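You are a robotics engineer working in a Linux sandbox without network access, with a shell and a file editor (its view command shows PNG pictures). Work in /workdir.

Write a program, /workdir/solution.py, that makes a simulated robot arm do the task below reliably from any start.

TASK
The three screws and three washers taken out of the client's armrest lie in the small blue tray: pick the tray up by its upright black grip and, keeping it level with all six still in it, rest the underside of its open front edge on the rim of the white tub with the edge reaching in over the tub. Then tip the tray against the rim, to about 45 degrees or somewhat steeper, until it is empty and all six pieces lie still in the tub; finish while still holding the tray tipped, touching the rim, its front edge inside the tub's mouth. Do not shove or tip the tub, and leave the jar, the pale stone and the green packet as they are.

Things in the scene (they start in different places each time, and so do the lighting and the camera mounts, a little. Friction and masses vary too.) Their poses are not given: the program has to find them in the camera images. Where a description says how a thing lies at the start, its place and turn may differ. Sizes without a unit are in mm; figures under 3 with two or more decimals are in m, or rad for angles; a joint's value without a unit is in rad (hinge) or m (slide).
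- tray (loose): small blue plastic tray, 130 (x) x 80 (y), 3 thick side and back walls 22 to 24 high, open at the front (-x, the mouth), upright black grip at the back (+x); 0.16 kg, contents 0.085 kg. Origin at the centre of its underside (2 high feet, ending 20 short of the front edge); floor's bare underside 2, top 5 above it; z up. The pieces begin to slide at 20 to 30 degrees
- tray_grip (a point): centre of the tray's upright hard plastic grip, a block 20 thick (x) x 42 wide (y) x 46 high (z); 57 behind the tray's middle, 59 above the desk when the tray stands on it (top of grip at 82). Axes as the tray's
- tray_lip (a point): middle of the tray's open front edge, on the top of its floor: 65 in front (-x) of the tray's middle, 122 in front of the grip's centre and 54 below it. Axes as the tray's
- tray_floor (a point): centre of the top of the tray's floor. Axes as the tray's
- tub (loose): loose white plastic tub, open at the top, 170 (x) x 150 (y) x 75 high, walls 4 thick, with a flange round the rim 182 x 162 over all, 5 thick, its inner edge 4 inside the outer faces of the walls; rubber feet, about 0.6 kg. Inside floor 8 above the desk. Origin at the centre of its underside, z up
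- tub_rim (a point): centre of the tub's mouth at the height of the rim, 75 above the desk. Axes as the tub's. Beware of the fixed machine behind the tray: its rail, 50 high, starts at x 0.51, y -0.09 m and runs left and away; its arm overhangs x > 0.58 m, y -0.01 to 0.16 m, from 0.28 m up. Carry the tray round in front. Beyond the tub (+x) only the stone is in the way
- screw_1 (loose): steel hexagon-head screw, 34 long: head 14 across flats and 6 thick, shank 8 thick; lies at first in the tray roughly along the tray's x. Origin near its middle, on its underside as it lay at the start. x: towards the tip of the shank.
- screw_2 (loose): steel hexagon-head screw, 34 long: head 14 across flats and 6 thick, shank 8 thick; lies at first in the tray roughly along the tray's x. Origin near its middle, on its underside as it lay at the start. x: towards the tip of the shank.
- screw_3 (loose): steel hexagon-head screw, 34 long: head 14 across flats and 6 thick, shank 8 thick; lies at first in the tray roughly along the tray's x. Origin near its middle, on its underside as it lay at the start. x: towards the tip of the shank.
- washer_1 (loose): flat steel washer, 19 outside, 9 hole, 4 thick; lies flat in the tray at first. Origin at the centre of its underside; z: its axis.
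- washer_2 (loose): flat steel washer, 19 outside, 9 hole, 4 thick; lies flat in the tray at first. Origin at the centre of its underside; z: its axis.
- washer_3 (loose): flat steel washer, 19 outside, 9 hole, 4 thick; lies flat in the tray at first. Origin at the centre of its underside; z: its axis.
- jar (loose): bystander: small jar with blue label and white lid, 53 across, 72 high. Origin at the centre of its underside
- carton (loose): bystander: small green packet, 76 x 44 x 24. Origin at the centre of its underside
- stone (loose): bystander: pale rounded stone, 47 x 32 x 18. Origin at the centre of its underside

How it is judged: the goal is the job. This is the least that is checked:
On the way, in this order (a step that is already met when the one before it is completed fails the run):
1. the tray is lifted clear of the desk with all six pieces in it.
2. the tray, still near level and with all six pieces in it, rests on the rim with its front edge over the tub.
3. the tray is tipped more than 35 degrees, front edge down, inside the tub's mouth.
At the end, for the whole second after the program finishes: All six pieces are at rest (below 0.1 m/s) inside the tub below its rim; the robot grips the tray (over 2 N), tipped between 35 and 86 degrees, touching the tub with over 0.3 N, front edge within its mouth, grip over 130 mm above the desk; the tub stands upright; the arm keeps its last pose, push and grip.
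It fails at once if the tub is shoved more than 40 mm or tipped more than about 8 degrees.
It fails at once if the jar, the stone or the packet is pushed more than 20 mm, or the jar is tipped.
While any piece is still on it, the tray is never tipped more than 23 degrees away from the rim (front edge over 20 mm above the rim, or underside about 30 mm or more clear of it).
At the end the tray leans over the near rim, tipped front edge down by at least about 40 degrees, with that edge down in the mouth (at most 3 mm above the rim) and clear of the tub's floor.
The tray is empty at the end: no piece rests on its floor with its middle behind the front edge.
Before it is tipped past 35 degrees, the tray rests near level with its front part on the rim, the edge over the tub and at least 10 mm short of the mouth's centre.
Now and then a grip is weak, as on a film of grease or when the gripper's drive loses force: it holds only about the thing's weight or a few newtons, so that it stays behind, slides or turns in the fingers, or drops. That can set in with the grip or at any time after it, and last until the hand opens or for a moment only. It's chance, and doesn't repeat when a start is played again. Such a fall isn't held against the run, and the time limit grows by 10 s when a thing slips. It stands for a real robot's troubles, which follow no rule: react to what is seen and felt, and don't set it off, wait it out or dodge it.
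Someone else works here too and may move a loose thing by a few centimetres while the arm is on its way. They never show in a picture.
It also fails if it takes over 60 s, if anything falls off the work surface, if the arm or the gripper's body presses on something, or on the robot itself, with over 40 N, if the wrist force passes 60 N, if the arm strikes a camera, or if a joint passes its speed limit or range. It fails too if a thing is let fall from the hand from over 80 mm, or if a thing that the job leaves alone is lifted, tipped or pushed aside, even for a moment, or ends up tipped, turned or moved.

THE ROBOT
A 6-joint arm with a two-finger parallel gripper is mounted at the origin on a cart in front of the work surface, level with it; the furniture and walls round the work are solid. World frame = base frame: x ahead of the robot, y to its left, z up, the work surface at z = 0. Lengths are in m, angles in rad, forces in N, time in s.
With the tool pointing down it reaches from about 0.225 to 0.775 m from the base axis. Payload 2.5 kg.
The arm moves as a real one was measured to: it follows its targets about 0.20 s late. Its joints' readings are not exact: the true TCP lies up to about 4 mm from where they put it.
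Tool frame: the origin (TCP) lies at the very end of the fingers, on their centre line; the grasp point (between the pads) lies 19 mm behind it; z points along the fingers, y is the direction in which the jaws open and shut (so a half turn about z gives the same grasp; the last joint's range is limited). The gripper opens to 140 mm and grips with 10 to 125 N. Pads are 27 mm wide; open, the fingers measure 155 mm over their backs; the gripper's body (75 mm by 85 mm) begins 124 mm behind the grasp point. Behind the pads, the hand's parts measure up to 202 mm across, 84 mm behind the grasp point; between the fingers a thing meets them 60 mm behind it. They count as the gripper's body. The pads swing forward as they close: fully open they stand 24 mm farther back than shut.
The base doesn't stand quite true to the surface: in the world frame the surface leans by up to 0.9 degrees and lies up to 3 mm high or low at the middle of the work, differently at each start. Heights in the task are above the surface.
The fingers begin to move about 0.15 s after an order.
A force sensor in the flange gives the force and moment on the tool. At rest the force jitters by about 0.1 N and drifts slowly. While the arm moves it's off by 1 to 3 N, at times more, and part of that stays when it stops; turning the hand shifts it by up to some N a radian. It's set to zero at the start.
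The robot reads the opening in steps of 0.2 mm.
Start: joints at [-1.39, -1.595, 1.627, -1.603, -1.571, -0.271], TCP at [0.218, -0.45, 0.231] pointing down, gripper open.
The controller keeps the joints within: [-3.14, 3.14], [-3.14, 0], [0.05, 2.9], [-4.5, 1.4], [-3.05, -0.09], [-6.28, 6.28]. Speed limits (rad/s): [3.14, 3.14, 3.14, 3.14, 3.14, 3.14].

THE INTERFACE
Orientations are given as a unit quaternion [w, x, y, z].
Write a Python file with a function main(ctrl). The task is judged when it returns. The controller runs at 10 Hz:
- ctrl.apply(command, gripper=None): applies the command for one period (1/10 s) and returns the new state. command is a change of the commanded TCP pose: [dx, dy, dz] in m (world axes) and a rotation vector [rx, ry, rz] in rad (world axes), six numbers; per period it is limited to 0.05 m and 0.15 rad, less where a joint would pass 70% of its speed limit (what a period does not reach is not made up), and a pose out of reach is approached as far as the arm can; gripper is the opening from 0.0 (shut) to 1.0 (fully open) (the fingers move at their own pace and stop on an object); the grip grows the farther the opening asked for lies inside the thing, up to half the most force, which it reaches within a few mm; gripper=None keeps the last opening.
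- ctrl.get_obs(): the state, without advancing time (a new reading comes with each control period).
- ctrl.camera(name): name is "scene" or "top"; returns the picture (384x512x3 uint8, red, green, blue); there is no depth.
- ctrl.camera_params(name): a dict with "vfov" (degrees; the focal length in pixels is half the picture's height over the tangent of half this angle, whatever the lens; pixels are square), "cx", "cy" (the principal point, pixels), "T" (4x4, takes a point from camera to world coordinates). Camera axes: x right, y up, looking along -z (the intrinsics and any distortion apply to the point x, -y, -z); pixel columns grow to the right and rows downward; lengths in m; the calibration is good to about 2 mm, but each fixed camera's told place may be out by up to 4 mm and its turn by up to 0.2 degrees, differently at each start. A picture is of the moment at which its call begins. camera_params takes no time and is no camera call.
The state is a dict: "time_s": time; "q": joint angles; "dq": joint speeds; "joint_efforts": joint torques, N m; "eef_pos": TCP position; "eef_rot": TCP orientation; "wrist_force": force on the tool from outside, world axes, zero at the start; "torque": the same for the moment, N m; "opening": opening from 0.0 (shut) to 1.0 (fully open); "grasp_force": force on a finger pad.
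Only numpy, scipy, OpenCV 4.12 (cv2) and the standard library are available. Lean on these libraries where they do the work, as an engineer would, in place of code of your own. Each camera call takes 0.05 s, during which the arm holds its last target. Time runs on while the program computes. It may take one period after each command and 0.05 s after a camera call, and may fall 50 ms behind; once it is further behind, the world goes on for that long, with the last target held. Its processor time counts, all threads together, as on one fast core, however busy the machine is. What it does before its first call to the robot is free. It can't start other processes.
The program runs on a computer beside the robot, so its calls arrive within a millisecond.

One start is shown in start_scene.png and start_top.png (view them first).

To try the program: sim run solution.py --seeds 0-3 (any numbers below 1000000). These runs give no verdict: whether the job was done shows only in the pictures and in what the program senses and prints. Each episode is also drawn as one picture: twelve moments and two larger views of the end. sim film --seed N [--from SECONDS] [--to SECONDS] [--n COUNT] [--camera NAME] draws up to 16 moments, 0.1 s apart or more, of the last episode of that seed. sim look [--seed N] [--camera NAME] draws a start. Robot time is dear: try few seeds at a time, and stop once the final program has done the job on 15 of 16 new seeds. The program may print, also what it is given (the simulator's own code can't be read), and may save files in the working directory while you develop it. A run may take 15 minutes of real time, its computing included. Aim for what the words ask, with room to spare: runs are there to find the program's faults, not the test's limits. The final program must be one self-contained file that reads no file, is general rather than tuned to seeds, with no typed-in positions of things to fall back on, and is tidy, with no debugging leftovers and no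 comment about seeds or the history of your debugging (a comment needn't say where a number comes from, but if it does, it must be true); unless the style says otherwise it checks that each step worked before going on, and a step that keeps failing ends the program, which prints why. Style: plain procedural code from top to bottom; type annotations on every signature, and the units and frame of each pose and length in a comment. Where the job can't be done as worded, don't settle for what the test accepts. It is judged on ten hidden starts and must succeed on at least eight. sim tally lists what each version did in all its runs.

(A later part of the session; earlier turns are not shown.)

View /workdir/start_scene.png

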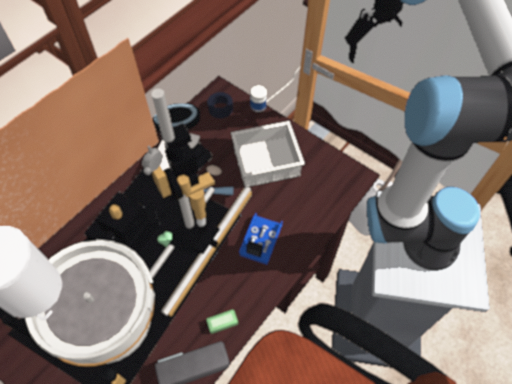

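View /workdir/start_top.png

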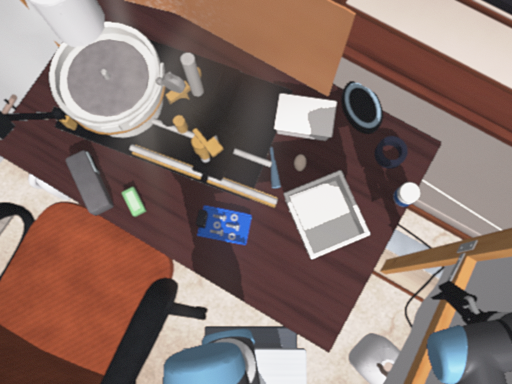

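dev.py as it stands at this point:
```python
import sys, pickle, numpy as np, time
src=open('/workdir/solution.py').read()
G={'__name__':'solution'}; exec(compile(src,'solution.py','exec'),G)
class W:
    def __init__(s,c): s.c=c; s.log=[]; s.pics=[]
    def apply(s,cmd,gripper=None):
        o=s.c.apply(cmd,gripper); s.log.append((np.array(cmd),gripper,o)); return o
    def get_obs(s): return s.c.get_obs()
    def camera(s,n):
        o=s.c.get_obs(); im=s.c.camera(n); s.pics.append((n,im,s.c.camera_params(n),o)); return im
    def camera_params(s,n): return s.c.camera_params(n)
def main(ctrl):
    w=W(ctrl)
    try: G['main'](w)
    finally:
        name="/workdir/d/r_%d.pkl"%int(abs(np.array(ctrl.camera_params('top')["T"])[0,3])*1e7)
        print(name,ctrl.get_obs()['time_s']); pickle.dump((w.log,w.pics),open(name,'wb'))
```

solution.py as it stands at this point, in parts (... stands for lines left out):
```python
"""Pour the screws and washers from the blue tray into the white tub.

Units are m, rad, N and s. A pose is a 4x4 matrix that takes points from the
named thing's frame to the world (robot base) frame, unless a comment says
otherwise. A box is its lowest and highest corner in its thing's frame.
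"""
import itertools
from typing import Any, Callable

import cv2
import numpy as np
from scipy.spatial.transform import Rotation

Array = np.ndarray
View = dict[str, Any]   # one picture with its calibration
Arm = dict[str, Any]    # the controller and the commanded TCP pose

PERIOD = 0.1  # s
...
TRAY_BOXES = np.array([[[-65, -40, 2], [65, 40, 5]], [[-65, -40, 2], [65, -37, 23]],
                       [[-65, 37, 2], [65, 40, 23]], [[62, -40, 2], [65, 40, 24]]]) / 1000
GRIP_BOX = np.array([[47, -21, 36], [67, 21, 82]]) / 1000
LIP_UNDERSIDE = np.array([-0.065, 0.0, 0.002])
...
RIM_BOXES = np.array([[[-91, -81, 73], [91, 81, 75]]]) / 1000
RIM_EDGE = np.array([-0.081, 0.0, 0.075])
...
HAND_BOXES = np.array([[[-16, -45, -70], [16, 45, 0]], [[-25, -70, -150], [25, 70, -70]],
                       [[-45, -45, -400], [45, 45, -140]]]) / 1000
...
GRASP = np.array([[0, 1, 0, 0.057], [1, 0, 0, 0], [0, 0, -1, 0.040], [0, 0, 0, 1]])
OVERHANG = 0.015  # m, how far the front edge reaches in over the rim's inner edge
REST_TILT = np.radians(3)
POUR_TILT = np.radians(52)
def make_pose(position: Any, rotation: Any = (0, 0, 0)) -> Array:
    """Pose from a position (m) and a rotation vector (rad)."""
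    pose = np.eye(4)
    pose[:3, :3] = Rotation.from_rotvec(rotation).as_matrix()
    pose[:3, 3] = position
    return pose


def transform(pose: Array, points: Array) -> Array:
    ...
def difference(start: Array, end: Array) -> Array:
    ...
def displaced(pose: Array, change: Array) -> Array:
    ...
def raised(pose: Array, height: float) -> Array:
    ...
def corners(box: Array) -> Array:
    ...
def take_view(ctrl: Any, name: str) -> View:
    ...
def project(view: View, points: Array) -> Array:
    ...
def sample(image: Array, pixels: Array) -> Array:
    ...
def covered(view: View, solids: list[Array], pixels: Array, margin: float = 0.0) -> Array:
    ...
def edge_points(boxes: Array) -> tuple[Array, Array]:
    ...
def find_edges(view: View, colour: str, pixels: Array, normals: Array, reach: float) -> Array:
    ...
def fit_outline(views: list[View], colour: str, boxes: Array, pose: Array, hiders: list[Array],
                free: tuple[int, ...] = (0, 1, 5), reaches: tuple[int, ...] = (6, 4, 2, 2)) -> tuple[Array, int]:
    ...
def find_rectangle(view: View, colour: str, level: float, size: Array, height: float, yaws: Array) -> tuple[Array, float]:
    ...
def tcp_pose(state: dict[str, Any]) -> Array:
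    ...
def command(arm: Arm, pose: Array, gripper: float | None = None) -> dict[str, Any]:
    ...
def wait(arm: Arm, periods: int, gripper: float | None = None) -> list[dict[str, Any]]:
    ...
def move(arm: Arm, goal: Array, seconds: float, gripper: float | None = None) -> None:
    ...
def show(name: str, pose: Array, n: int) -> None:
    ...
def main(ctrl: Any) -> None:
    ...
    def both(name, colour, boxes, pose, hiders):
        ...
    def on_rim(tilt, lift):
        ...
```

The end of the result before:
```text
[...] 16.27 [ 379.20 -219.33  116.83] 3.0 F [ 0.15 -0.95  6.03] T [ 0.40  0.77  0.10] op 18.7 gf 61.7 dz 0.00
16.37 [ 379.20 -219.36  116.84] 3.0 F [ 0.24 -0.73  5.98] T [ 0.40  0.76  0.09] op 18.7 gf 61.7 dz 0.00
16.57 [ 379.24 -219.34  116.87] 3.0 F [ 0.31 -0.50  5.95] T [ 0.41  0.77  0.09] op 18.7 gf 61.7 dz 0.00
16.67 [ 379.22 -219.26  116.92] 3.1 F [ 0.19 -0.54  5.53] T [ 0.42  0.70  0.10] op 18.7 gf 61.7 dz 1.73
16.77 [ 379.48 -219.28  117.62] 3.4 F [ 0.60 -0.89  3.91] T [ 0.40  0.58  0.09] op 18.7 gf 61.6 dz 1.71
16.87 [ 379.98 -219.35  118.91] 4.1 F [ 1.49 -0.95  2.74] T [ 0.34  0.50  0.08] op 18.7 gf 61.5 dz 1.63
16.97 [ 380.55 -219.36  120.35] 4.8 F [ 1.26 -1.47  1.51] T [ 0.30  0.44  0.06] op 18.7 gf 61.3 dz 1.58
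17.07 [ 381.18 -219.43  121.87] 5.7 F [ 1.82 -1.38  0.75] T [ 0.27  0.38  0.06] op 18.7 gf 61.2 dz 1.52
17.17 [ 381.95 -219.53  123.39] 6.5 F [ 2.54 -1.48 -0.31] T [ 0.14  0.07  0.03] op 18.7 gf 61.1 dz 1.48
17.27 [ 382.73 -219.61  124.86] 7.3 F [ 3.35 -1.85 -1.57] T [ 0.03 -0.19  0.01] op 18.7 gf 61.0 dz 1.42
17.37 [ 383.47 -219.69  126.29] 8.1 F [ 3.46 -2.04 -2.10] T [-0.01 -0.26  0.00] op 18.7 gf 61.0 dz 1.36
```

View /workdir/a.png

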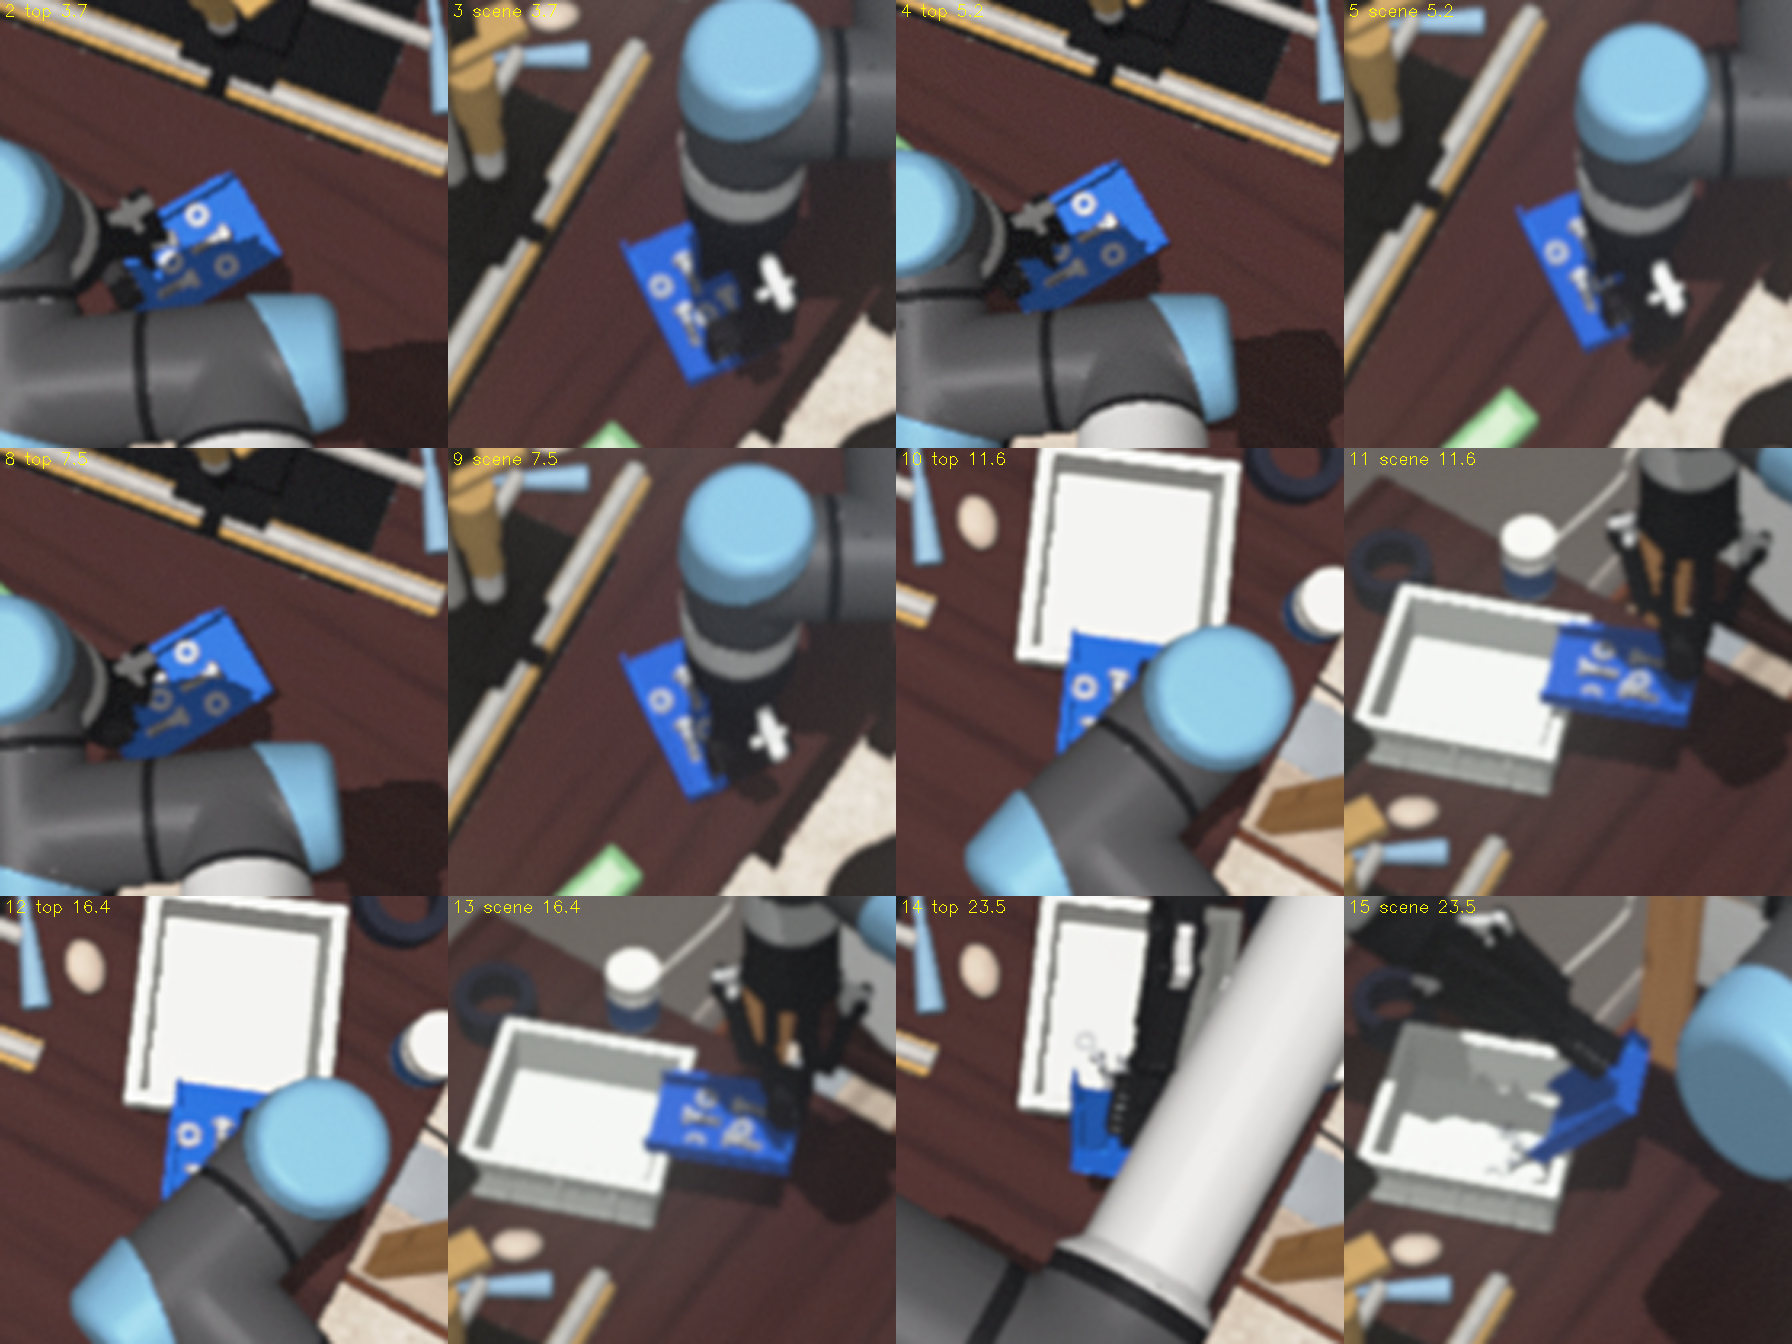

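```bash
cd /workdir; cat > solution.py <<'E'
"""Pour the screws and washers from the blue tray into the white tub.

The tray and the tub are found by fitting their outlines to both cameras. The
tray is gripped from above across the thickness of its grip, carried to the side
of the tub that faces the robot, lowered until the rim is felt, and tipped about
the rim under a light push.

Units are m, rad, N and s. A pose is a 4x4 matrix that takes points from the
named thing's frame to the world (robot base) frame, unless a comment says
otherwise. A box is its lowest and its highest corner in its thing's frame.
"""
import itertools
from typing import Any

import cv2
import numpy as np
from scipy.spatial.transform import Rotation

Array = np.ndarray
State = dict[str, Any]  # one reading of the controller
View = dict[str, Any]   # one picture, its colour maps and its calibration
Robot = dict[str, Any]  # the controller and what is remembered about the arm; see main

PERIOD = 0.1         # s
FULL_OPENING = 0.14  # m
CAMERAS = ("top", "scene")

# Tray frame, m: floor, side walls and back wall; the grip; the underside of the front edge.
TRAY_BOXES = np.array([[[-65, -40, 2], [65, 40, 5]], [[-65, -40, 2], [65, -37, 23]],
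                       [[-65, 37, 2], [65, 40, 23]], [[62, -40, 2], [65, 40, 24]]]) / 1000
GRIP_BOX = np.array([[47, -21, 36], [67, 21, 82]]) / 1000
LIP_UNDERSIDE = np.array([-0.065, 0.0, 0.002])
FOOT_HEIGHT, FOOT_SETBACK = 0.002, 0.020  # m; the setback is from the front edge
# Tub frame (+x away from the robot), m: top of the flange; middle of the near rim's inner edge.
RIM_BOXES = np.array([[[-91, -81, 73], [91, 81, 75]]]) / 1000
RIM_EDGE = np.array([-0.081, 0.0, 0.075])
# Tool frame, m: fingers, links, and body with wrist, as they hide things from the cameras.
HAND_BOXES = np.array([[[-16, -45, -70], [16, 45, 0]], [[-25, -70, -150], [25, 70, -70]],
                       [[-45, -45, -400], [45, 45, -140]]]) / 1000
# The TCP's pose in the tray frame, m: pointing down, jaws across the grip's thickness.
GRASP = np.array([[0, 1, 0, 0.057], [1, 0, 0, 0], [0, 0, -1, 0.040], [0, 0, 0, 1]])

# How each thing is recognised. "size" is its plan (m) at "height" (m above the desk), "level"
# the least value of its colour map, and "hiders" its own parts of another colour.
TRAY = {"name": "tray", "colour": "blue", "level": 0.03, "boxes": TRAY_BOXES,
        "hiders": [GRIP_BOX], "size": (0.130, 0.080), "height": 0.012}
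TUB = {"name": "tub", "colour": "white", "level": 0.12, "boxes": RIM_BOXES,
       "hiders": [], "size": (0.182, 0.162), "height": 0.075}
MIN_EDGE_POINTS = 50

JAW_GAP = 0.064         # m, opening on the way down to the grip
HOVER = 0.07            # m above the grasp pose: the fingertips clear the grip
TEST_LIFT = 0.02        # m, tray above the desk while the grip is checked
CARRY_HEIGHT = 0.105    # m, tray above the desk: clear of the rail, the jar and the rim
OVERHANG = 0.015        # m, how far the front edge reaches in past the rim's inner edge
REST_TILT = np.radians(3)
POUR_TILTS = np.radians([52, 62])  # the second only if a piece stays behind
TIP_RATE = np.radians(10)          # rad/s
PUSH = 4.0              # N, downward on the rim
PUSH_GAIN = 3.5e-5      # m per period for each N that the push is off
ATTEMPTS = 4


# ---------------------------------------------------------------- geometry

def make_pose(position: Any, rotation: Any = (0, 0, 0)) -> Array:
    """Pose from a position (m) and a rotation vector (rad)."""
    pose = np.eye(4)
    pose[:3, :3] = Rotation.from_rotvec(rotation).as_matrix()
    pose[:3, 3] = position
    return pose


def transform(pose: Array, points: Array) -> Array:
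    """Points (m) of the pose's own frame, in the frame the pose is given in."""
    return points @ pose[:3, :3].T + pose[:3, 3]


def difference(start: Array, end: Array) -> Array:
    """Shift (m) and rotation vector (rad) from one pose to another, world axes."""
    turn = Rotation.from_matrix(end[:3, :3] @ start[:3, :3].T).as_rotvec()
    return np.r_[end[:3, 3] - start[:3, 3], turn]


def displaced(pose: Array, change: Array) -> Array:
    """The pose after a shift (m) and a rotation vector (rad), world axes."""
    moved = make_pose(pose[:3, 3] + change[:3], change[3:])
    moved[:3, :3] = moved[:3, :3] @ pose[:3, :3]
    return moved


def raised(pose: Array, height: float) -> Array:
    """The pose moved up by `height` (m, world z)."""
    return make_pose([0, 0, height]) @ pose


def yaw_of(pose: Array) -> float:
    """Heading of the pose's x axis (rad, about world z)."""
    return float(np.arctan2(pose[1, 0], pose[0, 0]))


def is_near(first: Array, second: Array, distance: float, angle: float) -> bool:
    """Whether two poses agree within `distance` (m) and `angle` (rad)."""
    change = difference(first, second)
    return bool(np.linalg.norm(change[:3]) < distance and np.linalg.norm(change[3:]) < angle)


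def solids_of(pose: Array, boxes: Any) -> list[Array]:
    """The eight corners (m, world) of each box of a thing at `pose`."""
    return [transform(pose, np.array(list(itertools.product(*box.T)))) for box in boxes]


def tray_on_rim(tub: Array, tilt: float, lift: float) -> Array:
    """Tray pose leaning on the near rim, front down by `tilt` (rad), then `lift` (m) higher."""
    on_feet = max(0.0, FOOT_HEIGHT * np.cos(tilt) - (FOOT_SETBACK - OVERHANG) * np.sin(tilt))
    facing_in = make_pose(RIM_EDGE + [0, 0, lift + on_feet], [0, 0, np.pi])
    tipped = make_pose([0, 0, 0], [0, -tilt, 0])
    return tub @ facing_in @ tipped @ make_pose(-LIP_UNDERSIDE - [OVERHANG, 0, 0])


# ---------------------------------------------------------------- vision

def take_view(ctrl: Any, name: str, shift: Array) -> View:
    """Take a picture; `shift` (m, world) corrects the camera's told place."""
    picture, lens = ctrl.camera(name), ctrl.camera_params(name)
    # In linear light a blurred edge stays where it is.
    red, green, blue = cv2.split(cv2.LUT(picture, np.linspace(0, 1, 256, dtype=np.float32) ** 2.2))
    return {"focal": picture.shape[0] / 2 / np.tan(np.radians(lens["vfov"]) / 2),
            "centre": np.array([lens["cx"], lens["cy"]]),
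            "pose": make_pose(shift) @ np.array(lens["T"]),
            "blue": np.maximum(blue - 2 * np.maximum(red, green), 0),
            "white": np.minimum(np.minimum(red, green), blue),
            "bright": np.maximum(np.maximum(red, green), blue),
            "desk": (red > 1.5 * green).astype(np.float32)}


def look(robot: Robot, thing: dict[str, Any]) -> list[View]:
    """Both cameras' views, corrected so that they agree in the neighbourhood of `thing`."""
    shifts = robot["camera_shifts"][thing["name"]]
    return [take_view(robot["ctrl"], name, shift) for name, shift in zip(CAMERAS, shifts)]


def project(view: View, points: Array) -> Array:
    """Pixels (column, row) of points (m, world)."""
    local = (points - view["pose"][:3, 3]) @ view["pose"][:3, :3]
    return view["centre"] + view["focal"] * local[..., :2] * [1, -1] / -local[..., 2:]


def sample(image: Array, pixels: Array) -> Array:
    """Values of the image at a 2-D grid of pixels."""
    return cv2.remap(image, pixels.astype(np.float32), None, cv2.INTER_LINEAR)


def covered(view: View, solids: list[Array], pixels: Array, margin: float = 0.0) -> Array:
    """Which pixels lie on one of the convex solids (m, world) or within `margin` pixels of it."""
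    hit = np.zeros(len(pixels), bool)
    for solid in solids:
        hull = cv2.convexHull(project(view, solid).astype(np.float32))[:, 0]
        sides = np.roll(hull, -1, 0) - hull
        normals = sides[:, ::-1] * [1, -1] / np.linalg.norm(sides, axis=1)[:, None]
        hit |= (pixels @ normals.T - (hull * normals).sum(1) < margin).all(1)
    return hit


def edge_points(boxes: Array) -> tuple[Array, Array]:
    """Points (m, the boxes' frame) along the longer edges, and the edge's direction at each."""
    points, directions = [], []
    for corners in solids_of(np.eye(4), boxes):
        for first, second in itertools.combinations(corners, 2):
            length = np.linalg.norm(second - first)
            if np.count_nonzero(second - first) == 1 and length > 0.015:
                along, direction = np.arange(0.005, length - 0.004, 0.004), (second - first) / length
                points.append(first + np.outer(along, direction))
                directions.append(np.tile(direction, (len(along), 1)))
    return np.vstack(points), np.vstack(directions)


def find_edges(view: View, colour: str, pixels: Array, normals: Array, reach: float) -> Array:
    """How far along each outward normal (pixels, up to `reach`) the colour ends; NaN if nowhere."""
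    steps = np.arange(-reach - 1, reach + 1.1, 0.25)
    profile = sample(view[colour], pixels[:, None] + steps[:, None] * normals[:, None])
    inner, outer, steps = profile[:, :-8], profile[:, 8:], steps[4:-4]
    drop = np.maximum(inner - outer, 0)
    score = drop * np.exp(-0.25 * (steps / reach) ** 2)
    if colour == "blue":
        score *= outer < 0.25 * inner  # a step from lit to shaded blue is not the outline
    best = score.argmax(1)
    peak = drop[np.arange(len(pixels)), best]
    weight = np.maximum(drop - 0.6 * peak[:, None], 0) * (abs(steps - steps[best, None]) < 1.1)
    offset = weight @ steps / (weight.sum(1) + 1e-9)
    return np.where((score.max(1) > 0.03) & (abs(steps[best]) < reach), offset, np.nan)


def fit_outline(views: list[View], thing: dict[str, Any], pose: Array, hiders: list[Array],
                free: tuple[int, ...] = (0, 1, 5)) -> tuple[Array, int]:
    """Refine a pose until the thing's outline lies on the edges seen.

    `hiders` are solids (m, world) in front of it. `free` picks, from shifts along and turns about
    the thing's own x, y, z, those that may change. Also returns how many outline points agree.
    """
    points, directions = edge_points(thing["boxes"])
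    nudges = [make_pose(nudge[:3], nudge[3:]) for nudge in 1e-4 * np.eye(6)[list(free)]]
    # One more unknown, the last, is how many pixels the outline is swollen all round.
    damping = np.diag(np.r_[np.repeat([150, 8], 3)[list(free)], 4] ** 2)
    for reach in (6, 4, 2, 2):
        solids = solids_of(pose, thing["boxes"])
        in_front = hiders + solids_of(pose, thing["hiders"])
        rows, offsets = [], []
        for view in views:
            pixels = project(view, transform(pose, points))
            tangents = project(view, transform(pose, points + 1e-3 * directions)) - pixels
            normals = tangents[:, ::-1] * [1, -1] / (np.linalg.norm(tangents, axis=1)[:, None] + 1e-9)
            ahead, behind = (covered(view, solids, pixels + side * normals) for side in (0.2, -0.2))
            normals[ahead] *= -1
            offset = find_edges(view, thing["colour"], pixels, normals, reach)
            usable = (ahead != behind) & np.isfinite(offset) & ~covered(view, in_front, pixels, 1.5)
            slopes = [((project(view, transform(pose @ nudge, points)) - pixels) * normals).sum(1) / 1e-4
                      for nudge in nudges]
            rows.append(np.column_stack(slopes + [np.ones(len(points))])[usable])
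            offsets.append(offset[usable])
        jacobian, offset = np.vstack(rows), np.concatenate(offsets)
        step = np.zeros(len(free) + 1)
        for scale in reach * np.array([1, 0.5, 0.25, 0.25]):
            weighted = jacobian.T / (1 + ((offset - jacobian @ step) / scale) ** 2)
            step = np.linalg.solve(weighted @ jacobian + damping, weighted @ offset)
        change = np.zeros(6)
        change[list(free)] = step[:-1]
        pose = pose @ make_pose(change[:3], change[3:])
    return pose, int((abs(offset - jacobian @ step) < 0.8).sum())


def search(views: list[View], thing: dict[str, Any], around: Array, span: float, turn: float) -> Array:
    """Rough pose of a thing on the desk, within `span` (m) and `turn` (rad) of the pose `around`.

    Its colour must fill its plan and end there. Bare desk inside the plan counts against a place,
    whereas the arm, which is of neither colour, counts for nothing.
    """
    cell, (length, width) = 0.005, thing["size"]  # m
    half = int(np.hypot(length, width) / 2 / cell) + 4
    count = half + int(span / cell)
    x, y = np.mgrid[-count:count + 1, -count:count + 1] * cell + around[:2, 3, None, None]
    grid = np.dstack([x, y, np.full_like(x, thing["height"])])
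    own = np.mean([sample(view[thing["colour"]], project(view, grid)) > thing["level"] for view in views], 0)
    desk = np.mean([sample(view["desk"], project(view, grid)) for view in views], 0)
    plan = np.dstack([own, desk]).astype(np.float32)
    u, v = np.mgrid[-half:half + 1, -half:half + 1] * cell
    best_score, best_pose = -np.inf, around
    for yaw in yaw_of(around) + np.arange(-turn, turn + 1e-6, np.radians(7.5)):
        outside = np.maximum(abs(u * np.cos(yaw) + v * np.sin(yaw)) - length / 2,
                             abs(v * np.cos(yaw) - u * np.sin(yaw)) - width / 2)
        body, surround = outside < 0, (outside > 0) & (outside < 0.02)
        template = np.dstack([body / body.sum() - surround / surround.sum(),
                              0.3 * surround / surround.sum() - body / body.sum()])
        scores = cv2.matchTemplate(plan, template.astype(np.float32), cv2.TM_CCORR)
        _, score, _, (column, row) = cv2.minMaxLoc(scores)
        if score > best_score:
            best_score, best_pose = score, make_pose([*grid[row + half, column + half, :2], 0], [0, 0, yaw])
    return best_pose


def grip_brightness(views: list[View], tray: Array) -> float:
    """How bright the pictures are where a tray at this pose has its black grip."""
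    x, y = np.meshgrid(np.linspace(0.051, 0.063, 3), np.linspace(-0.015, 0.015, 5))  # m, tray frame
    points = transform(tray, np.dstack([x, y, np.full_like(x, 0.07)]))
    return float(np.mean([sample(view["bright"], project(view, points)) for view in views]))


def survey(robot: Robot, thing: dict[str, Any]) -> Array:
    """Find a thing anywhere in front of the robot, and note how the cameras disagree about it."""
    robot["camera_shifts"][thing["name"]] = np.zeros((2, 3))
    views = look(robot, thing)
    work_area = make_pose([0.45, 0, 0])  # middle of the arm's reach; the search spans 0.4 m each way
    pose = search(views[:1], thing, work_area, 0.4, np.pi / 2)
    if thing is TRAY:
        pose = min(pose, pose @ make_pose([0, 0, 0], [0, 0, np.pi]), key=lambda p: grip_brightness(views, p))
    (first, first_count), (second, second_count) = (fit_outline([view], thing, pose, []) for view in views)
    if first_count < MIN_EDGE_POINTS:
        raise RuntimeError(f"the {thing['name']} is not to be seen")
    if second_count < MIN_EDGE_POINTS or not is_near(first, second, 0.025, 0.06):
        return first
    half_way = difference(first, second) / 2
    robot["camera_shifts"][thing["name"]] = np.array([half_way[:3], -half_way[:3]])
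    return displaced(first, half_way)


def relocate(views: list[View], thing: dict[str, Any], last: Array, hiders: list[Array]) -> Array | None:
    """Pose of a thing on the desk that may have been moved from `last`; None if it isn't seen."""
    guesses = (last, search(views, thing, last, 0.09, np.radians(45)))
    pose, count = max((fit_outline(views, thing, guess, hiders) for guess in guesses), key=lambda fit: fit[1])
    print("  relocate", thing["name"], (difference(last, pose) * [1e3, 1e3, 1e3, 57.3, 57.3, 57.3]).round(1), count)  # DEV
    return pose if count >= MIN_EDGE_POINTS else None


def steel_in_tray(views: list[View], tray: Array) -> int:
    """The most pixels that a camera sees of bright things surrounded by the tray's blue."""
    areas = []
    for view in views:
        region = np.zeros(view["blue"].shape, np.uint8)
        outline = project(view, np.vstack(solids_of(tray, TRAY_BOXES)))
        cv2.fillConvexPoly(region, cv2.convexHull(outline.round().astype(np.int32)), 1)
        blue = (view["blue"] > 0.15 * view["bright"]).astype(np.uint8) * region
        filled = np.zeros_like(blue)
        cv2.drawContours(filled, cv2.findContours(blue, cv2.RETR_EXTERNAL, cv2.CHAIN_APPROX_SIMPLE)[0], -1, 1, -1)
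        areas.append(int(((filled > blue) & (view["white"] > 0.08)).sum()))
    print("  steel", areas)  # DEV
    return max(areas)


# ---------------------------------------------------------------- motion

def tcp_pose(robot: Robot) -> Array:
    """The TCP's pose as the joints read it."""
    state = robot["ctrl"].get_obs()
    return make_pose(state["eef_pos"], Rotation.from_quat(state["eef_rot"], scalar_first=True).as_rotvec())


def hand_solids(robot: Robot) -> list[Array]:
    """The hand as convex solids (m, world)."""
    return solids_of(tcp_pose(robot), HAND_BOXES)


def command(robot: Robot, pose: Array, gap: float | None = None) -> State:
    """Send the TCP to `pose` for one period, and the jaws to `gap` (m) if that is given."""
    state = robot["ctrl"].apply(difference(robot["target"], pose), None if gap is None else gap / FULL_OPENING)
    robot["target"] = pose
    return state


def wait(robot: Robot, periods: int, gap: float | None = None) -> float:
    """Stand still; return the upward force on the tool (N) over the last three periods."""
    forces = [command(robot, robot["target"], gap)["wrist_force"][2] for _ in range(periods)]
    return float(np.mean(forces[-3:]))


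def path_to(robot: Robot, goal: Array, speed: float) -> list[Array]:
    """TCP poses, one per period, that ease to `goal` at about `speed` (m/s) and at most 0.8 rad/s."""
    start = robot["target"]
    change = difference(start, goal)
    seconds = 0.3 + max(np.linalg.norm(change[:3]) / speed, np.linalg.norm(change[3:]) / 0.8)
    count = int(np.ceil(seconds / PERIOD))
    return [displaced(start, change * (1 - np.cos(np.pi * k / count)) / 2) for k in range(1, count + 1)]


def move(robot: Robot, goal: Array, speed: float, gap: float | None = None) -> None:
    """Move the TCP to the pose `goal` at about `speed` (m/s)."""
    for pose in path_to(robot, goal, speed):
        command(robot, pose, gap)


def grip_is_firm(state: State) -> bool:
    """Whether the pads lie flat on the grip's 20 mm and squeeze it hard."""
    return 0.016 < state["opening"] * FULL_OPENING < 0.022 and state["grasp_force"] > 25


def carry(robot: Robot, tray: Array, speed: float) -> bool:
    """Move the held tray to the pose `tray` at about `speed` (m/s); stop if the grip gives way."""
    return all(grip_is_firm(command(robot, pose)) for pose in path_to(robot, tray @ GRASP, speed))


def lower_until_felt(robot: Robot, zero: float, depth: float, speed: float, force: float) -> bool:
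    """Go down at `speed` (m/s), at most `depth` (m), until the push is `force` (N) above `zero`."""
    for _ in range(int(depth / speed / PERIOD)):
        if command(robot, raised(robot["target"], -speed * PERIOD))["wrist_force"][2] - zero > force:
            return True
    return False


def held_tray(robot: Robot) -> Array:
    """Pose that the tray has if it sits in the hand as it was gripped."""
    return tcp_pose(robot) @ np.linalg.inv(GRASP)


def see_held_tray(robot: Robot, views: list[View]) -> Array | None:
    """Pose of the tray as seen in the hand; None if it has slid, turned or gone."""
    expected, hand = held_tray(robot), hand_solids(robot)
    seen, count = fit_outline(views, TRAY, expected, hand, free=(0, 1, 2, 4))
    error = difference(expected, seen)
    print("  held %.1f" % robot["ctrl"].get_obs()["time_s"], (difference(np.eye(4), np.linalg.inv(expected) @ seen) * [1e3, 1e3, 1e3, 57.3, 57.3, 57.3]).round(1), count)  # DEV
    in_place = abs(error[2]) < 0.012 and is_near(expected, seen, 0.02, np.radians(8))
    return seen if in_place and count >= MIN_EDGE_POINTS and grip_is_firm(robot["ctrl"].get_obs()) else None


# ---------------------------------------------------------------- steps of the job

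def reach_grip(robot: Robot, tray: Array) -> Array:
    """Bring the open jaws round the grip, following the tray if it is moved; return its pose."""
    if np.linalg.norm(robot["target"][:2, 3] - (tray @ GRASP)[:2, 3]) > 0.1:
        move(robot, raised(tray @ GRASP, 2 * HOVER), 0.3, JAW_GAP)
    for _ in range(2 * ATTEMPTS):
        move(robot, raised(tray @ GRASP, HOVER), 0.15, JAW_GAP)
        zero = wait(robot, 2)
        seen = relocate(look(robot, TRAY), TRAY, tray, hand_solids(robot))
        if seen is not None and is_near(tray, seen, 0.005, 0.05):
            if all(command(robot, pose)["wrist_force"][2] - zero < 6 for pose in path_to(robot, tray @ GRASP, 0.07)):
                wait(robot, 1)
                seen = relocate(look(robot, TRAY), TRAY, tray, hand_solids(robot))
                if seen is not None and is_near(tray, seen, 0.007, 0.08):
                    return tray
            move(robot, raised(tray @ GRASP, HOVER), 0.15)
        tray = seen if seen is not None else search_again(robot, TRAY)
    raise RuntimeError("the jaws could not be brought round the tray's grip")


def search_again(robot: Robot, thing: dict[str, Any]) -> Array:
    """Take the empty hand back to where it started, out of the cameras' way, and find a thing anew."""
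    move(robot, raised(robot["target"], robot["home"][2, 3] - robot["target"][2, 3]), 0.25)
    move(robot, robot["home"], 0.3)
    return survey(robot, thing)


def pick_up(robot: Robot, tray: Array) -> bool:
    """Close on the grip, lift the tray a little off the desk and check that it came along."""
    unloaded = wait(robot, 1)
    wait(robot, 5, 0.0)
    if not carry(robot, raised(tray, TEST_LIFT), 0.05):
        return False
    weight = unloaded - wait(robot, 3)
    print("  weight %.1f" % weight)  # DEV
    return see_held_tray(robot, look(robot, TRAY)) is not None


def bring_over_rim(robot: Robot, tub: Array) -> Array | None:
    """Carry the tray level until its front edge hangs over the near rim.

    Returns the tub's pose, corrected for what the cameras and the joints disagree about, or None
    if the tray has slipped.
    """
    tray, clearance = held_tray(robot), CARRY_HEIGHT - RIM_EDGE[2]
    if not carry(robot, raised(tray, CARRY_HEIGHT - tray[2, 3]), 0.12):
        return None
    aim = tub
    for _ in range(ATTEMPTS):
        if not carry(robot, tray_on_rim(aim, REST_TILT, clearance), 0.18):
            return None
        wait(robot, 3)
        views = look(robot, TUB)
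        tray = see_held_tray(robot, views)
        if tray is None:
            return None
        steel_in_tray(views, tray)  # DEV
        seen = relocate(views, TUB, tub, hand_solids(robot) + solids_of(tray, TRAY_BOXES))
        if seen is None:
            continue
        lip_error = transform(held_tray(robot), LIP_UNDERSIDE) - transform(tray, LIP_UNDERSIDE)
        stayed, tub = is_near(tub, seen, 0.008, 0.06), seen
        aim = make_pose(lip_error * [1, 1, 0]) @ tub
        if stayed:
            return aim
    raise RuntimeError("the tub could not be found standing still")


def press(robot: Robot, zero: float, periods: int) -> float:
    """Steer the push on the rim towards PUSH, given the free reading `zero` (N); return it (N)."""
    push = robot["ctrl"].get_obs()["wrist_force"][2] - zero
    for _ in range(periods):
        push = command(robot, raised(robot["target"], PUSH_GAIN * (push - PUSH)))["wrist_force"][2] - zero
    return float(push)


def rest_on_rim(robot: Robot, tub: Array) -> float | None:
    """Lower the tray's front onto the rim; return the free force reading (N), None on a slip."""
    if not carry(robot, tray_on_rim(tub, REST_TILT, 0.010), 0.06):
        return None
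    zero = wait(robot, 4)
    if not lower_until_felt(robot, zero, 0.022, 0.005, 1.5):
        return None
    move(robot, raised(tcp_pose(robot), -0.0003), 1.0)
    push = press(robot, zero, 5)
    print("  rest push %.1f lift %.1f" % (push, 1e3 * (robot["target"] - tray_on_rim(tub, REST_TILT, 0) @ GRASP)[2, 3]))  # DEV
    return zero if push > 1 and grip_is_firm(robot["ctrl"].get_obs()) else None


def tip(robot: Robot, tub: Array, start: float, end: float, zero: float) -> None:
    """Turn the tray about the rim from one tilt to another (rad), keeping a light push on it."""
    first_lift = lift = (robot["target"] - tray_on_rim(tub, start, 0) @ GRASP)[2, 3]  # m
    for tilt in np.linspace(start, end, int(abs(end - start) / TIP_RATE / PERIOD) + 1)[1:]:
        push = command(robot, tray_on_rim(tub, tilt, lift) @ GRASP)["wrist_force"][2] - zero
        lift = np.clip(lift + PUSH_GAIN * (push - PUSH), first_lift - 0.008, first_lift + 0.008)
    print("  tipped, lift change %.1f" % (1e3 * (lift - first_lift)))  # DEV


def reseat(robot: Robot) -> float | None:
    """Unload the rim to zero the force sensor, which drifts as the hand turns, and press again.

    Returns the free force reading (N), or None if the rim isn't felt.
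    """
    before = wait(robot, 4)
    command(robot, raised(robot["target"], 0.002))
    zero = wait(robot, 6)
    command(robot, raised(robot["target"], -0.0005))
    if not lower_until_felt(robot, zero, 0.012, 0.002, 1.0):
        return None
    push = press(robot, zero, 7)
    print("  reseat: was %.1f now %.1f" % (before - zero, push))  # DEV
    return zero if push > 1.5 else None


def pour(robot: Robot, tub: Array, zero: float) -> bool:
    """Tip the resting tray until it is empty; False if it no longer sits right in the hand."""
    tilt = REST_TILT
    for steeper in POUR_TILTS:
        tip(robot, tub, tilt, steeper, zero)
        tilt, old, zero = steeper, zero, reseat(robot)
        if zero is None:
            return False
        print("  drift %.1f" % (zero - old))  # DEV
        views = look(robot, TUB)
        tray = see_held_tray(robot, views)
        if tray is None:
            return False
        if steel_in_tray(views, tray) < 8:
            return True
    raise RuntimeError("a piece stays in the tray even at the steepest tilt")


def put_down(robot: Robot, place: Array) -> None:
    """Set a slipping tray back on the desk at the pose `place`, and let go of it."""
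    print("  put down at", robot["ctrl"].get_obs()["time_s"])  # DEV
    if np.linalg.norm(robot["target"][:2, 3] - (place @ GRASP)[:2, 3]) > 0.02:
        level = make_pose(held_tray(robot)[:3, 3], [0, 0, yaw_of(held_tray(robot))])
        move(robot, raised(level, max(0.0, CARRY_HEIGHT + 0.02 - level[2, 3])) @ GRASP, 0.1)
        move(robot, raised(place, CARRY_HEIGHT + 0.02) @ GRASP, 0.2)
        move(robot, raised(place, 0.04) @ GRASP, 0.15)
    zero = wait(robot, 2)
    lower_until_felt(robot, zero, robot["target"][2, 3] - GRASP[2, 3] + 0.002, 0.025, 4.0)
    wait(robot, 4, JAW_GAP)
    move(robot, raised(place @ GRASP, HOVER), 0.12)


def main(ctrl: Any) -> None:
    """Do the job, taking a fresh grip whenever the tray slips."""
    cv2.setNumThreads(1)
    robot: Robot = {"ctrl": ctrl, "camera_shifts": {}}
    robot["home"] = robot["target"] = tcp_pose(robot)  # the first and the commanded TCP pose
    try:
        tray, tub = survey(robot, TRAY), survey(robot, TUB)
        print("  start", (tray[:2, 3] * 1e3).round(), round(57.3 * yaw_of(tray)), (tub[:2, 3] * 1e3).round(), round(57.3 * yaw_of(tub)))  # DEV
        for _ in range(ATTEMPTS):
            tray = reach_grip(robot, tray)
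            if pick_up(robot, tray):
                aim = bring_over_rim(robot, tub)
                zero = None if aim is None else rest_on_rim(robot, aim)
                if zero is not None and pour(robot, aim, zero):
                    print("Done: the tray is empty and leans on the rim.")
                    return
            print("The tray slipped: setting it down to grip it again.")
            put_down(robot, tray)
        raise RuntimeError("the tray keeps slipping")
    except RuntimeError as reason:
        print(f"Stopped: {reason}.")
E
cat > t_off.py <<'E'
import pickle,glob,os,time,numpy as np,solution as S
np.set_printoptions(precision=1,suppress=True,linewidth=200)
class C:
    def __init__(s,d):s.d=d
    def camera(s,n):return s.d[n]
    def camera_params(s,n):return s.d[n+'_p']
for f in sorted(glob.glob('d/s_*.pkl'),key=os.path.getmtime):
    r={'ctrl':C(pickle.load(open(f,'rb'))),'camera_shifts':{}};t=time.process_time()
    a,b=S.survey(r,S.TRAY),S.survey(r,S.TUB)
    print(a[:2,3]*1e3,round(57.3*S.yaw_of(a)),b[:2,3]*1e3,round(57.3*S.yaw_of(b)),r['camera_shifts']['tray'][0,:2]*2e3,r['camera_shifts']['tub'][0,:2]*2e3,'%.2f'%(time.process_time()-t),'gripR %.3f'%np.linalg.norm((S.tray_on_rim(b,.05,0)@S.GRASP)[:2,3]),end='');S.steel_in_tray(S.look(r,S.TRAY),a)
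E
OMP_NUM_THREADS=1 python3 t_off.py
```

```text
[455.2  63.8] 88 [ 407.4 -162. ] 20 [ 4.7 -4.3] [ 6.4 -1. ] 0.29 gripR 0.323  steel [278, 238]
[451.8 131.9] 122 [ 563.7 -242.2] -7 [-10.6  -3.2] [-9.2  2. ] 0.20 gripR 0.438  steel [310, 278]
[452.8  25.1] 71 [ 420.2 -237.4] -13 [-3.8  4.3] [-2.8 10.7] 0.20 gripR 0.309  steel [261, 210]
[469.6 162.8] 73 [ 455.2 -211.8] 17 [3.2 1.4] [3.2 4. ] 0.20 gripR 0.384  steel [287, 293]
[448.2 168.6] 72 [ 546.5 -260.9] -20 [ 3.4 -3.8] [6.2 0.7] 0.20 gripR 0.421  steel [302, 307]
[464. 167.] 99 [ 449.4 -256.9] -13 [ 2.1 -5.9] [ 4.5 -6. ] 0.20 gripR 0.344  steel [312, 269]
[458.6  88. ] 94 [ 411.  -160.5] 7 [ 2.8 -4. ] [ 2.5 -0.9] 0.22 gripR 0.292  steel [315, 254]
[440.2 106. ] 119 [ 554.3 -252.4] -3 [-4.9 -2. ] [-4.7  3.3] 0.22 gripR 0.441  steel [288, 243]
[462.2  61.7] 85 [ 441.9 -162. ] 3 [ 5.4 -2.5] [ 6.  -0.1] 0.19 gripR 0.308  steel [321, 248]
[480.5 133.5] 116 [ 507.3 -270.1] 7 [-7.9  1.2] [-6.4  3.8] 0.29 gripR 0.437  steel [311, 269]
[451.8 148.5] 107 [ 525.4 -215.9] 2 [-0.9 -2.2] [-0.1  1.3] 0.32 gripR 0.405  steel [258, 300]
[459.9 141.8] 81 [ 453.2 -294.4] -28 [1.5 0.5] [2.4 0.6] 0.31 gripR 0.356  steel [285, 261]
[468.1  61.2] 85 [ 382.2 -231.3] -10 [-0.7 -6.1] [ 0.6 -5. ] 0.20 gripR 0.281  steel [427, 253]
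[437.4 187.1] 60 [ 402.6 -208.4] -20 [-4.2 -2.9] [-4.  -0.2] 0.21 gripR 0.270  steel [306, 340]
[485.4 197.8] 126 [ 485.1 -230.5] 7 [ 2.7 -3. ] [ 3.5 -0.7] 0.20 gripR 0.392  steel [266, 313]
[454.1 161.7] 92 [ 390.1 -196.1] -33 [-2.5 -3.3] [-1.2  4. ] 0.19 gripR 0.253  steel [267, 54]
```

```bash
cd /workdir; sim run dev.py --seeds 15,14,12,11
```

```text
seed 15: stopped at 60.00 s: out of time (60.0 s, 0.16 s of it while the program computed)
  peaks (forces smoothed over 0.04 s; joint_speed as a share of its limit): {'wrist_N': 4.24, 'joint_speed': 0.69}
  printed:
      start [454. 162.] 92 [ 390. -196.] -33
      relocate tray [0.8 0.4 0.  0.  0.  1.5] 80
      relocate tray [0.5 0.9 0.  0.  0.  0. ] 59
      weight 2.4
      held 7.5 [ 0.7 -0.2  5.2 -0.  -3.5  0. ] 55
      held 11.5 [ 3.7 -6.9 15.4 -0.   7.   0. ] 89
    The tray slipped: setting it down to grip it again.
      put down at 11.4583
      relocate tray [ 0.8 -3.5  0.   0.   0.   1.7] 79
      relocate tray [ 0.6 -3.1  0.   0.   0.   1.1] 56
      weight 2.4
      held 22.1 [ 0.4  0.   6.8  0.  -3.4 -0. ] 55
      held 26.1 [ 2.5 -5.8 13.7 -0.   7.2  0. ] 85
    The tray slipped: setting it down to grip it again.
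      put down at 26.0583
      relocate tray [ 0.5 -2.8  0.   0.   0.   1.8] 79
      relocate tray [ 0.2 -2.9  0.   0.   0.   1.5] 51
      weight 2.2
      held 36.7 [-0.4  0.6  6.4  0.  -1.4 -0. ] 52
      held 40.7 [ 3.  -6.9 17.1  0.   7.9  0. ] 87
    The tray slipped: setting it down to grip it again.
      put down at 40.6583
      relocate tray [ 0.2 -2.9  0.   0.   0.   1.8] 83
      relocate tray [-0.2 -2.7  0.   0.   0.   1.6] 55
      weight 2.6
      held 51.3 [-0.4  0.9  6.5 -0.  -0.4  0. ] 55
      held 55.3 [ 3.6 -7.6 18.8 -0.   7.1  0. ] 82
    The tray slipped: setting it down to grip it again.
      put down at 55.2583
seed 14: ran (25.12 s, 0.23 s of it while the program computed)
  peaks (forces smoothed over 0.04 s; joint_speed as a share of its limit): {'wrist_N': 11.11, 'joint_speed': 0.61}
  printed:
      start [485. 198.] 126 [ 485. -230.] 7
      relocate tray [0.2 0.4 0.  0.  0.  0.4] 168
      relocate tray [0.2 0.2 0.  0.  0.  0.3] 171
      weight 3.0
      held 7.5 [ 1.2 -0.6 -0.5  0.   0.2 -0. ] 166
      held 12.2 [ 0.2 -4.1  0.9 -0.  -0.  -0. ] 182
      steel [68, 176]
      relocate tub [ 0.2 -0.1  0.   0.   0.  -0. ] 440
      rest push 3.3 lift 1.6
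      tipped, lift change -1.0
      reseat: was 1.5 now 3.4
      drift 1.4
      held 23.8 [ 2.4 -1.5  0.7  0.  -3.4 -0. ] 90
      steel [0, 0]
    Done: the tray is empty and leans on the rim.
    /workdir/d/r_2661069.pkl 23.825
seed 12: ran (38.51 s, 0.31 s of it while the program computed)
  peaks (forces smoothed over 0.04 s; joint_speed as a share of its limit): {'wrist_N': 7.36, 'joint_speed': 0.61}
  printed:
      start [468.  61.] 85 [ 382. -231.] -10
      relocate tray [-0.4  0.2  0.   0.   0.  -0. ] 159
      relocate tray [-0.4  0.6  0.   0.   0.  -0.3] 133
      weight 2.9
      held 7.7 [-2.7  1.7 12.5 -0.   0.1 -0. ] 140
    The tray slipped: setting it down to grip it again.
      put down at 7.65
      relocate tray [-1.1 -2.   0.   0.   0.  -0.2] 160
      relocate tray [-1.  -1.5  0.   0.   0.  -0.4] 132
      weight 2.9
      held 13.8 [-2.6  1.8 12.7  0.  -0.4 -0. ] 138
    The tray slipped: setting it down to grip it again.
      put down at 13.75
      relocate tray [-1.3 -1.9  0.   0.   0.  -0.2] 157
      relocate tray [-1.3 -1.5  0.   0.   0.  -0.3] 128
      weight 3.1
      held 19.9 [-2.2  2.1 11.8 -0.  -0.6 -0. ] 139
      held 24.1 [ 4.8 -2.8  9.9 -0.   9.2 -0. ] 202
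    The tray slipped: setting it down to grip it again.
      put down at 24.1
      relocate tray [-1.6 -1.9  0.   0.   0.  -0.2] 155
      relocate tray [-1.6 -1.5  0.   0.   0.  -0.4] 130
      weight 3.0
      held 34.9 [-2.6  2.6 13.1 -0.   0.9  0. ] 138
    The tray slipped: setting it down to grip it again.
      put down at 34.9083
    Stopped: the tray keeps slipping.
    /workdir/d/r_2674077.pkl 37.2083
seed 11: ran (24.16 s, 0.06 s of it while the program computed)
  peaks (forces smoothed over 0.04 s; joint_speed as a share of its limit): {'wrist_N': 7.16, 'joint_speed': 0.65}
  printed:
      start [460. 142.] 81 [ 453. -294.] -28
      relocate tray [-0.1  0.1  0.   0.   0.   0. ] 126
      relocate tray [0.4 1.8 0.  0.  0.  0.4] 119
      weight 2.8
      held 7.7 [-1.4  0.4  5.4 -0.   0.2  0. ] 129
      held 12.0 [ 6.  -5.9  0.2 -0.   0.4  0. ] 192
      steel [52, 197]
      relocate tub [-0.  -0.1  0.   0.   0.   0. ] 330
      rest push 3.7 lift 2.1
      tipped, lift change -1.9
      reseat: was 3.8 now 3.0
      drift -0.3
      held 22.9 [ 3.5 -2.2 -5.7  0.  -0.3 -0. ] 274
      steel [0, 0]
    Done: the tray is empty and leans on the rim.
    /workdir/d/r_2695679.pkl 22.8583
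seed 11 drawn, picture: /workdir/pics/film_21_11.png
seed 12 drawn, picture: /workdir/pics/film_21_12.png
seed 14 drawn, picture: /workdir/pics/film_21_14.png
seed 15 drawn, picture: /workdir/pics/film_21_15.png
4 run
```

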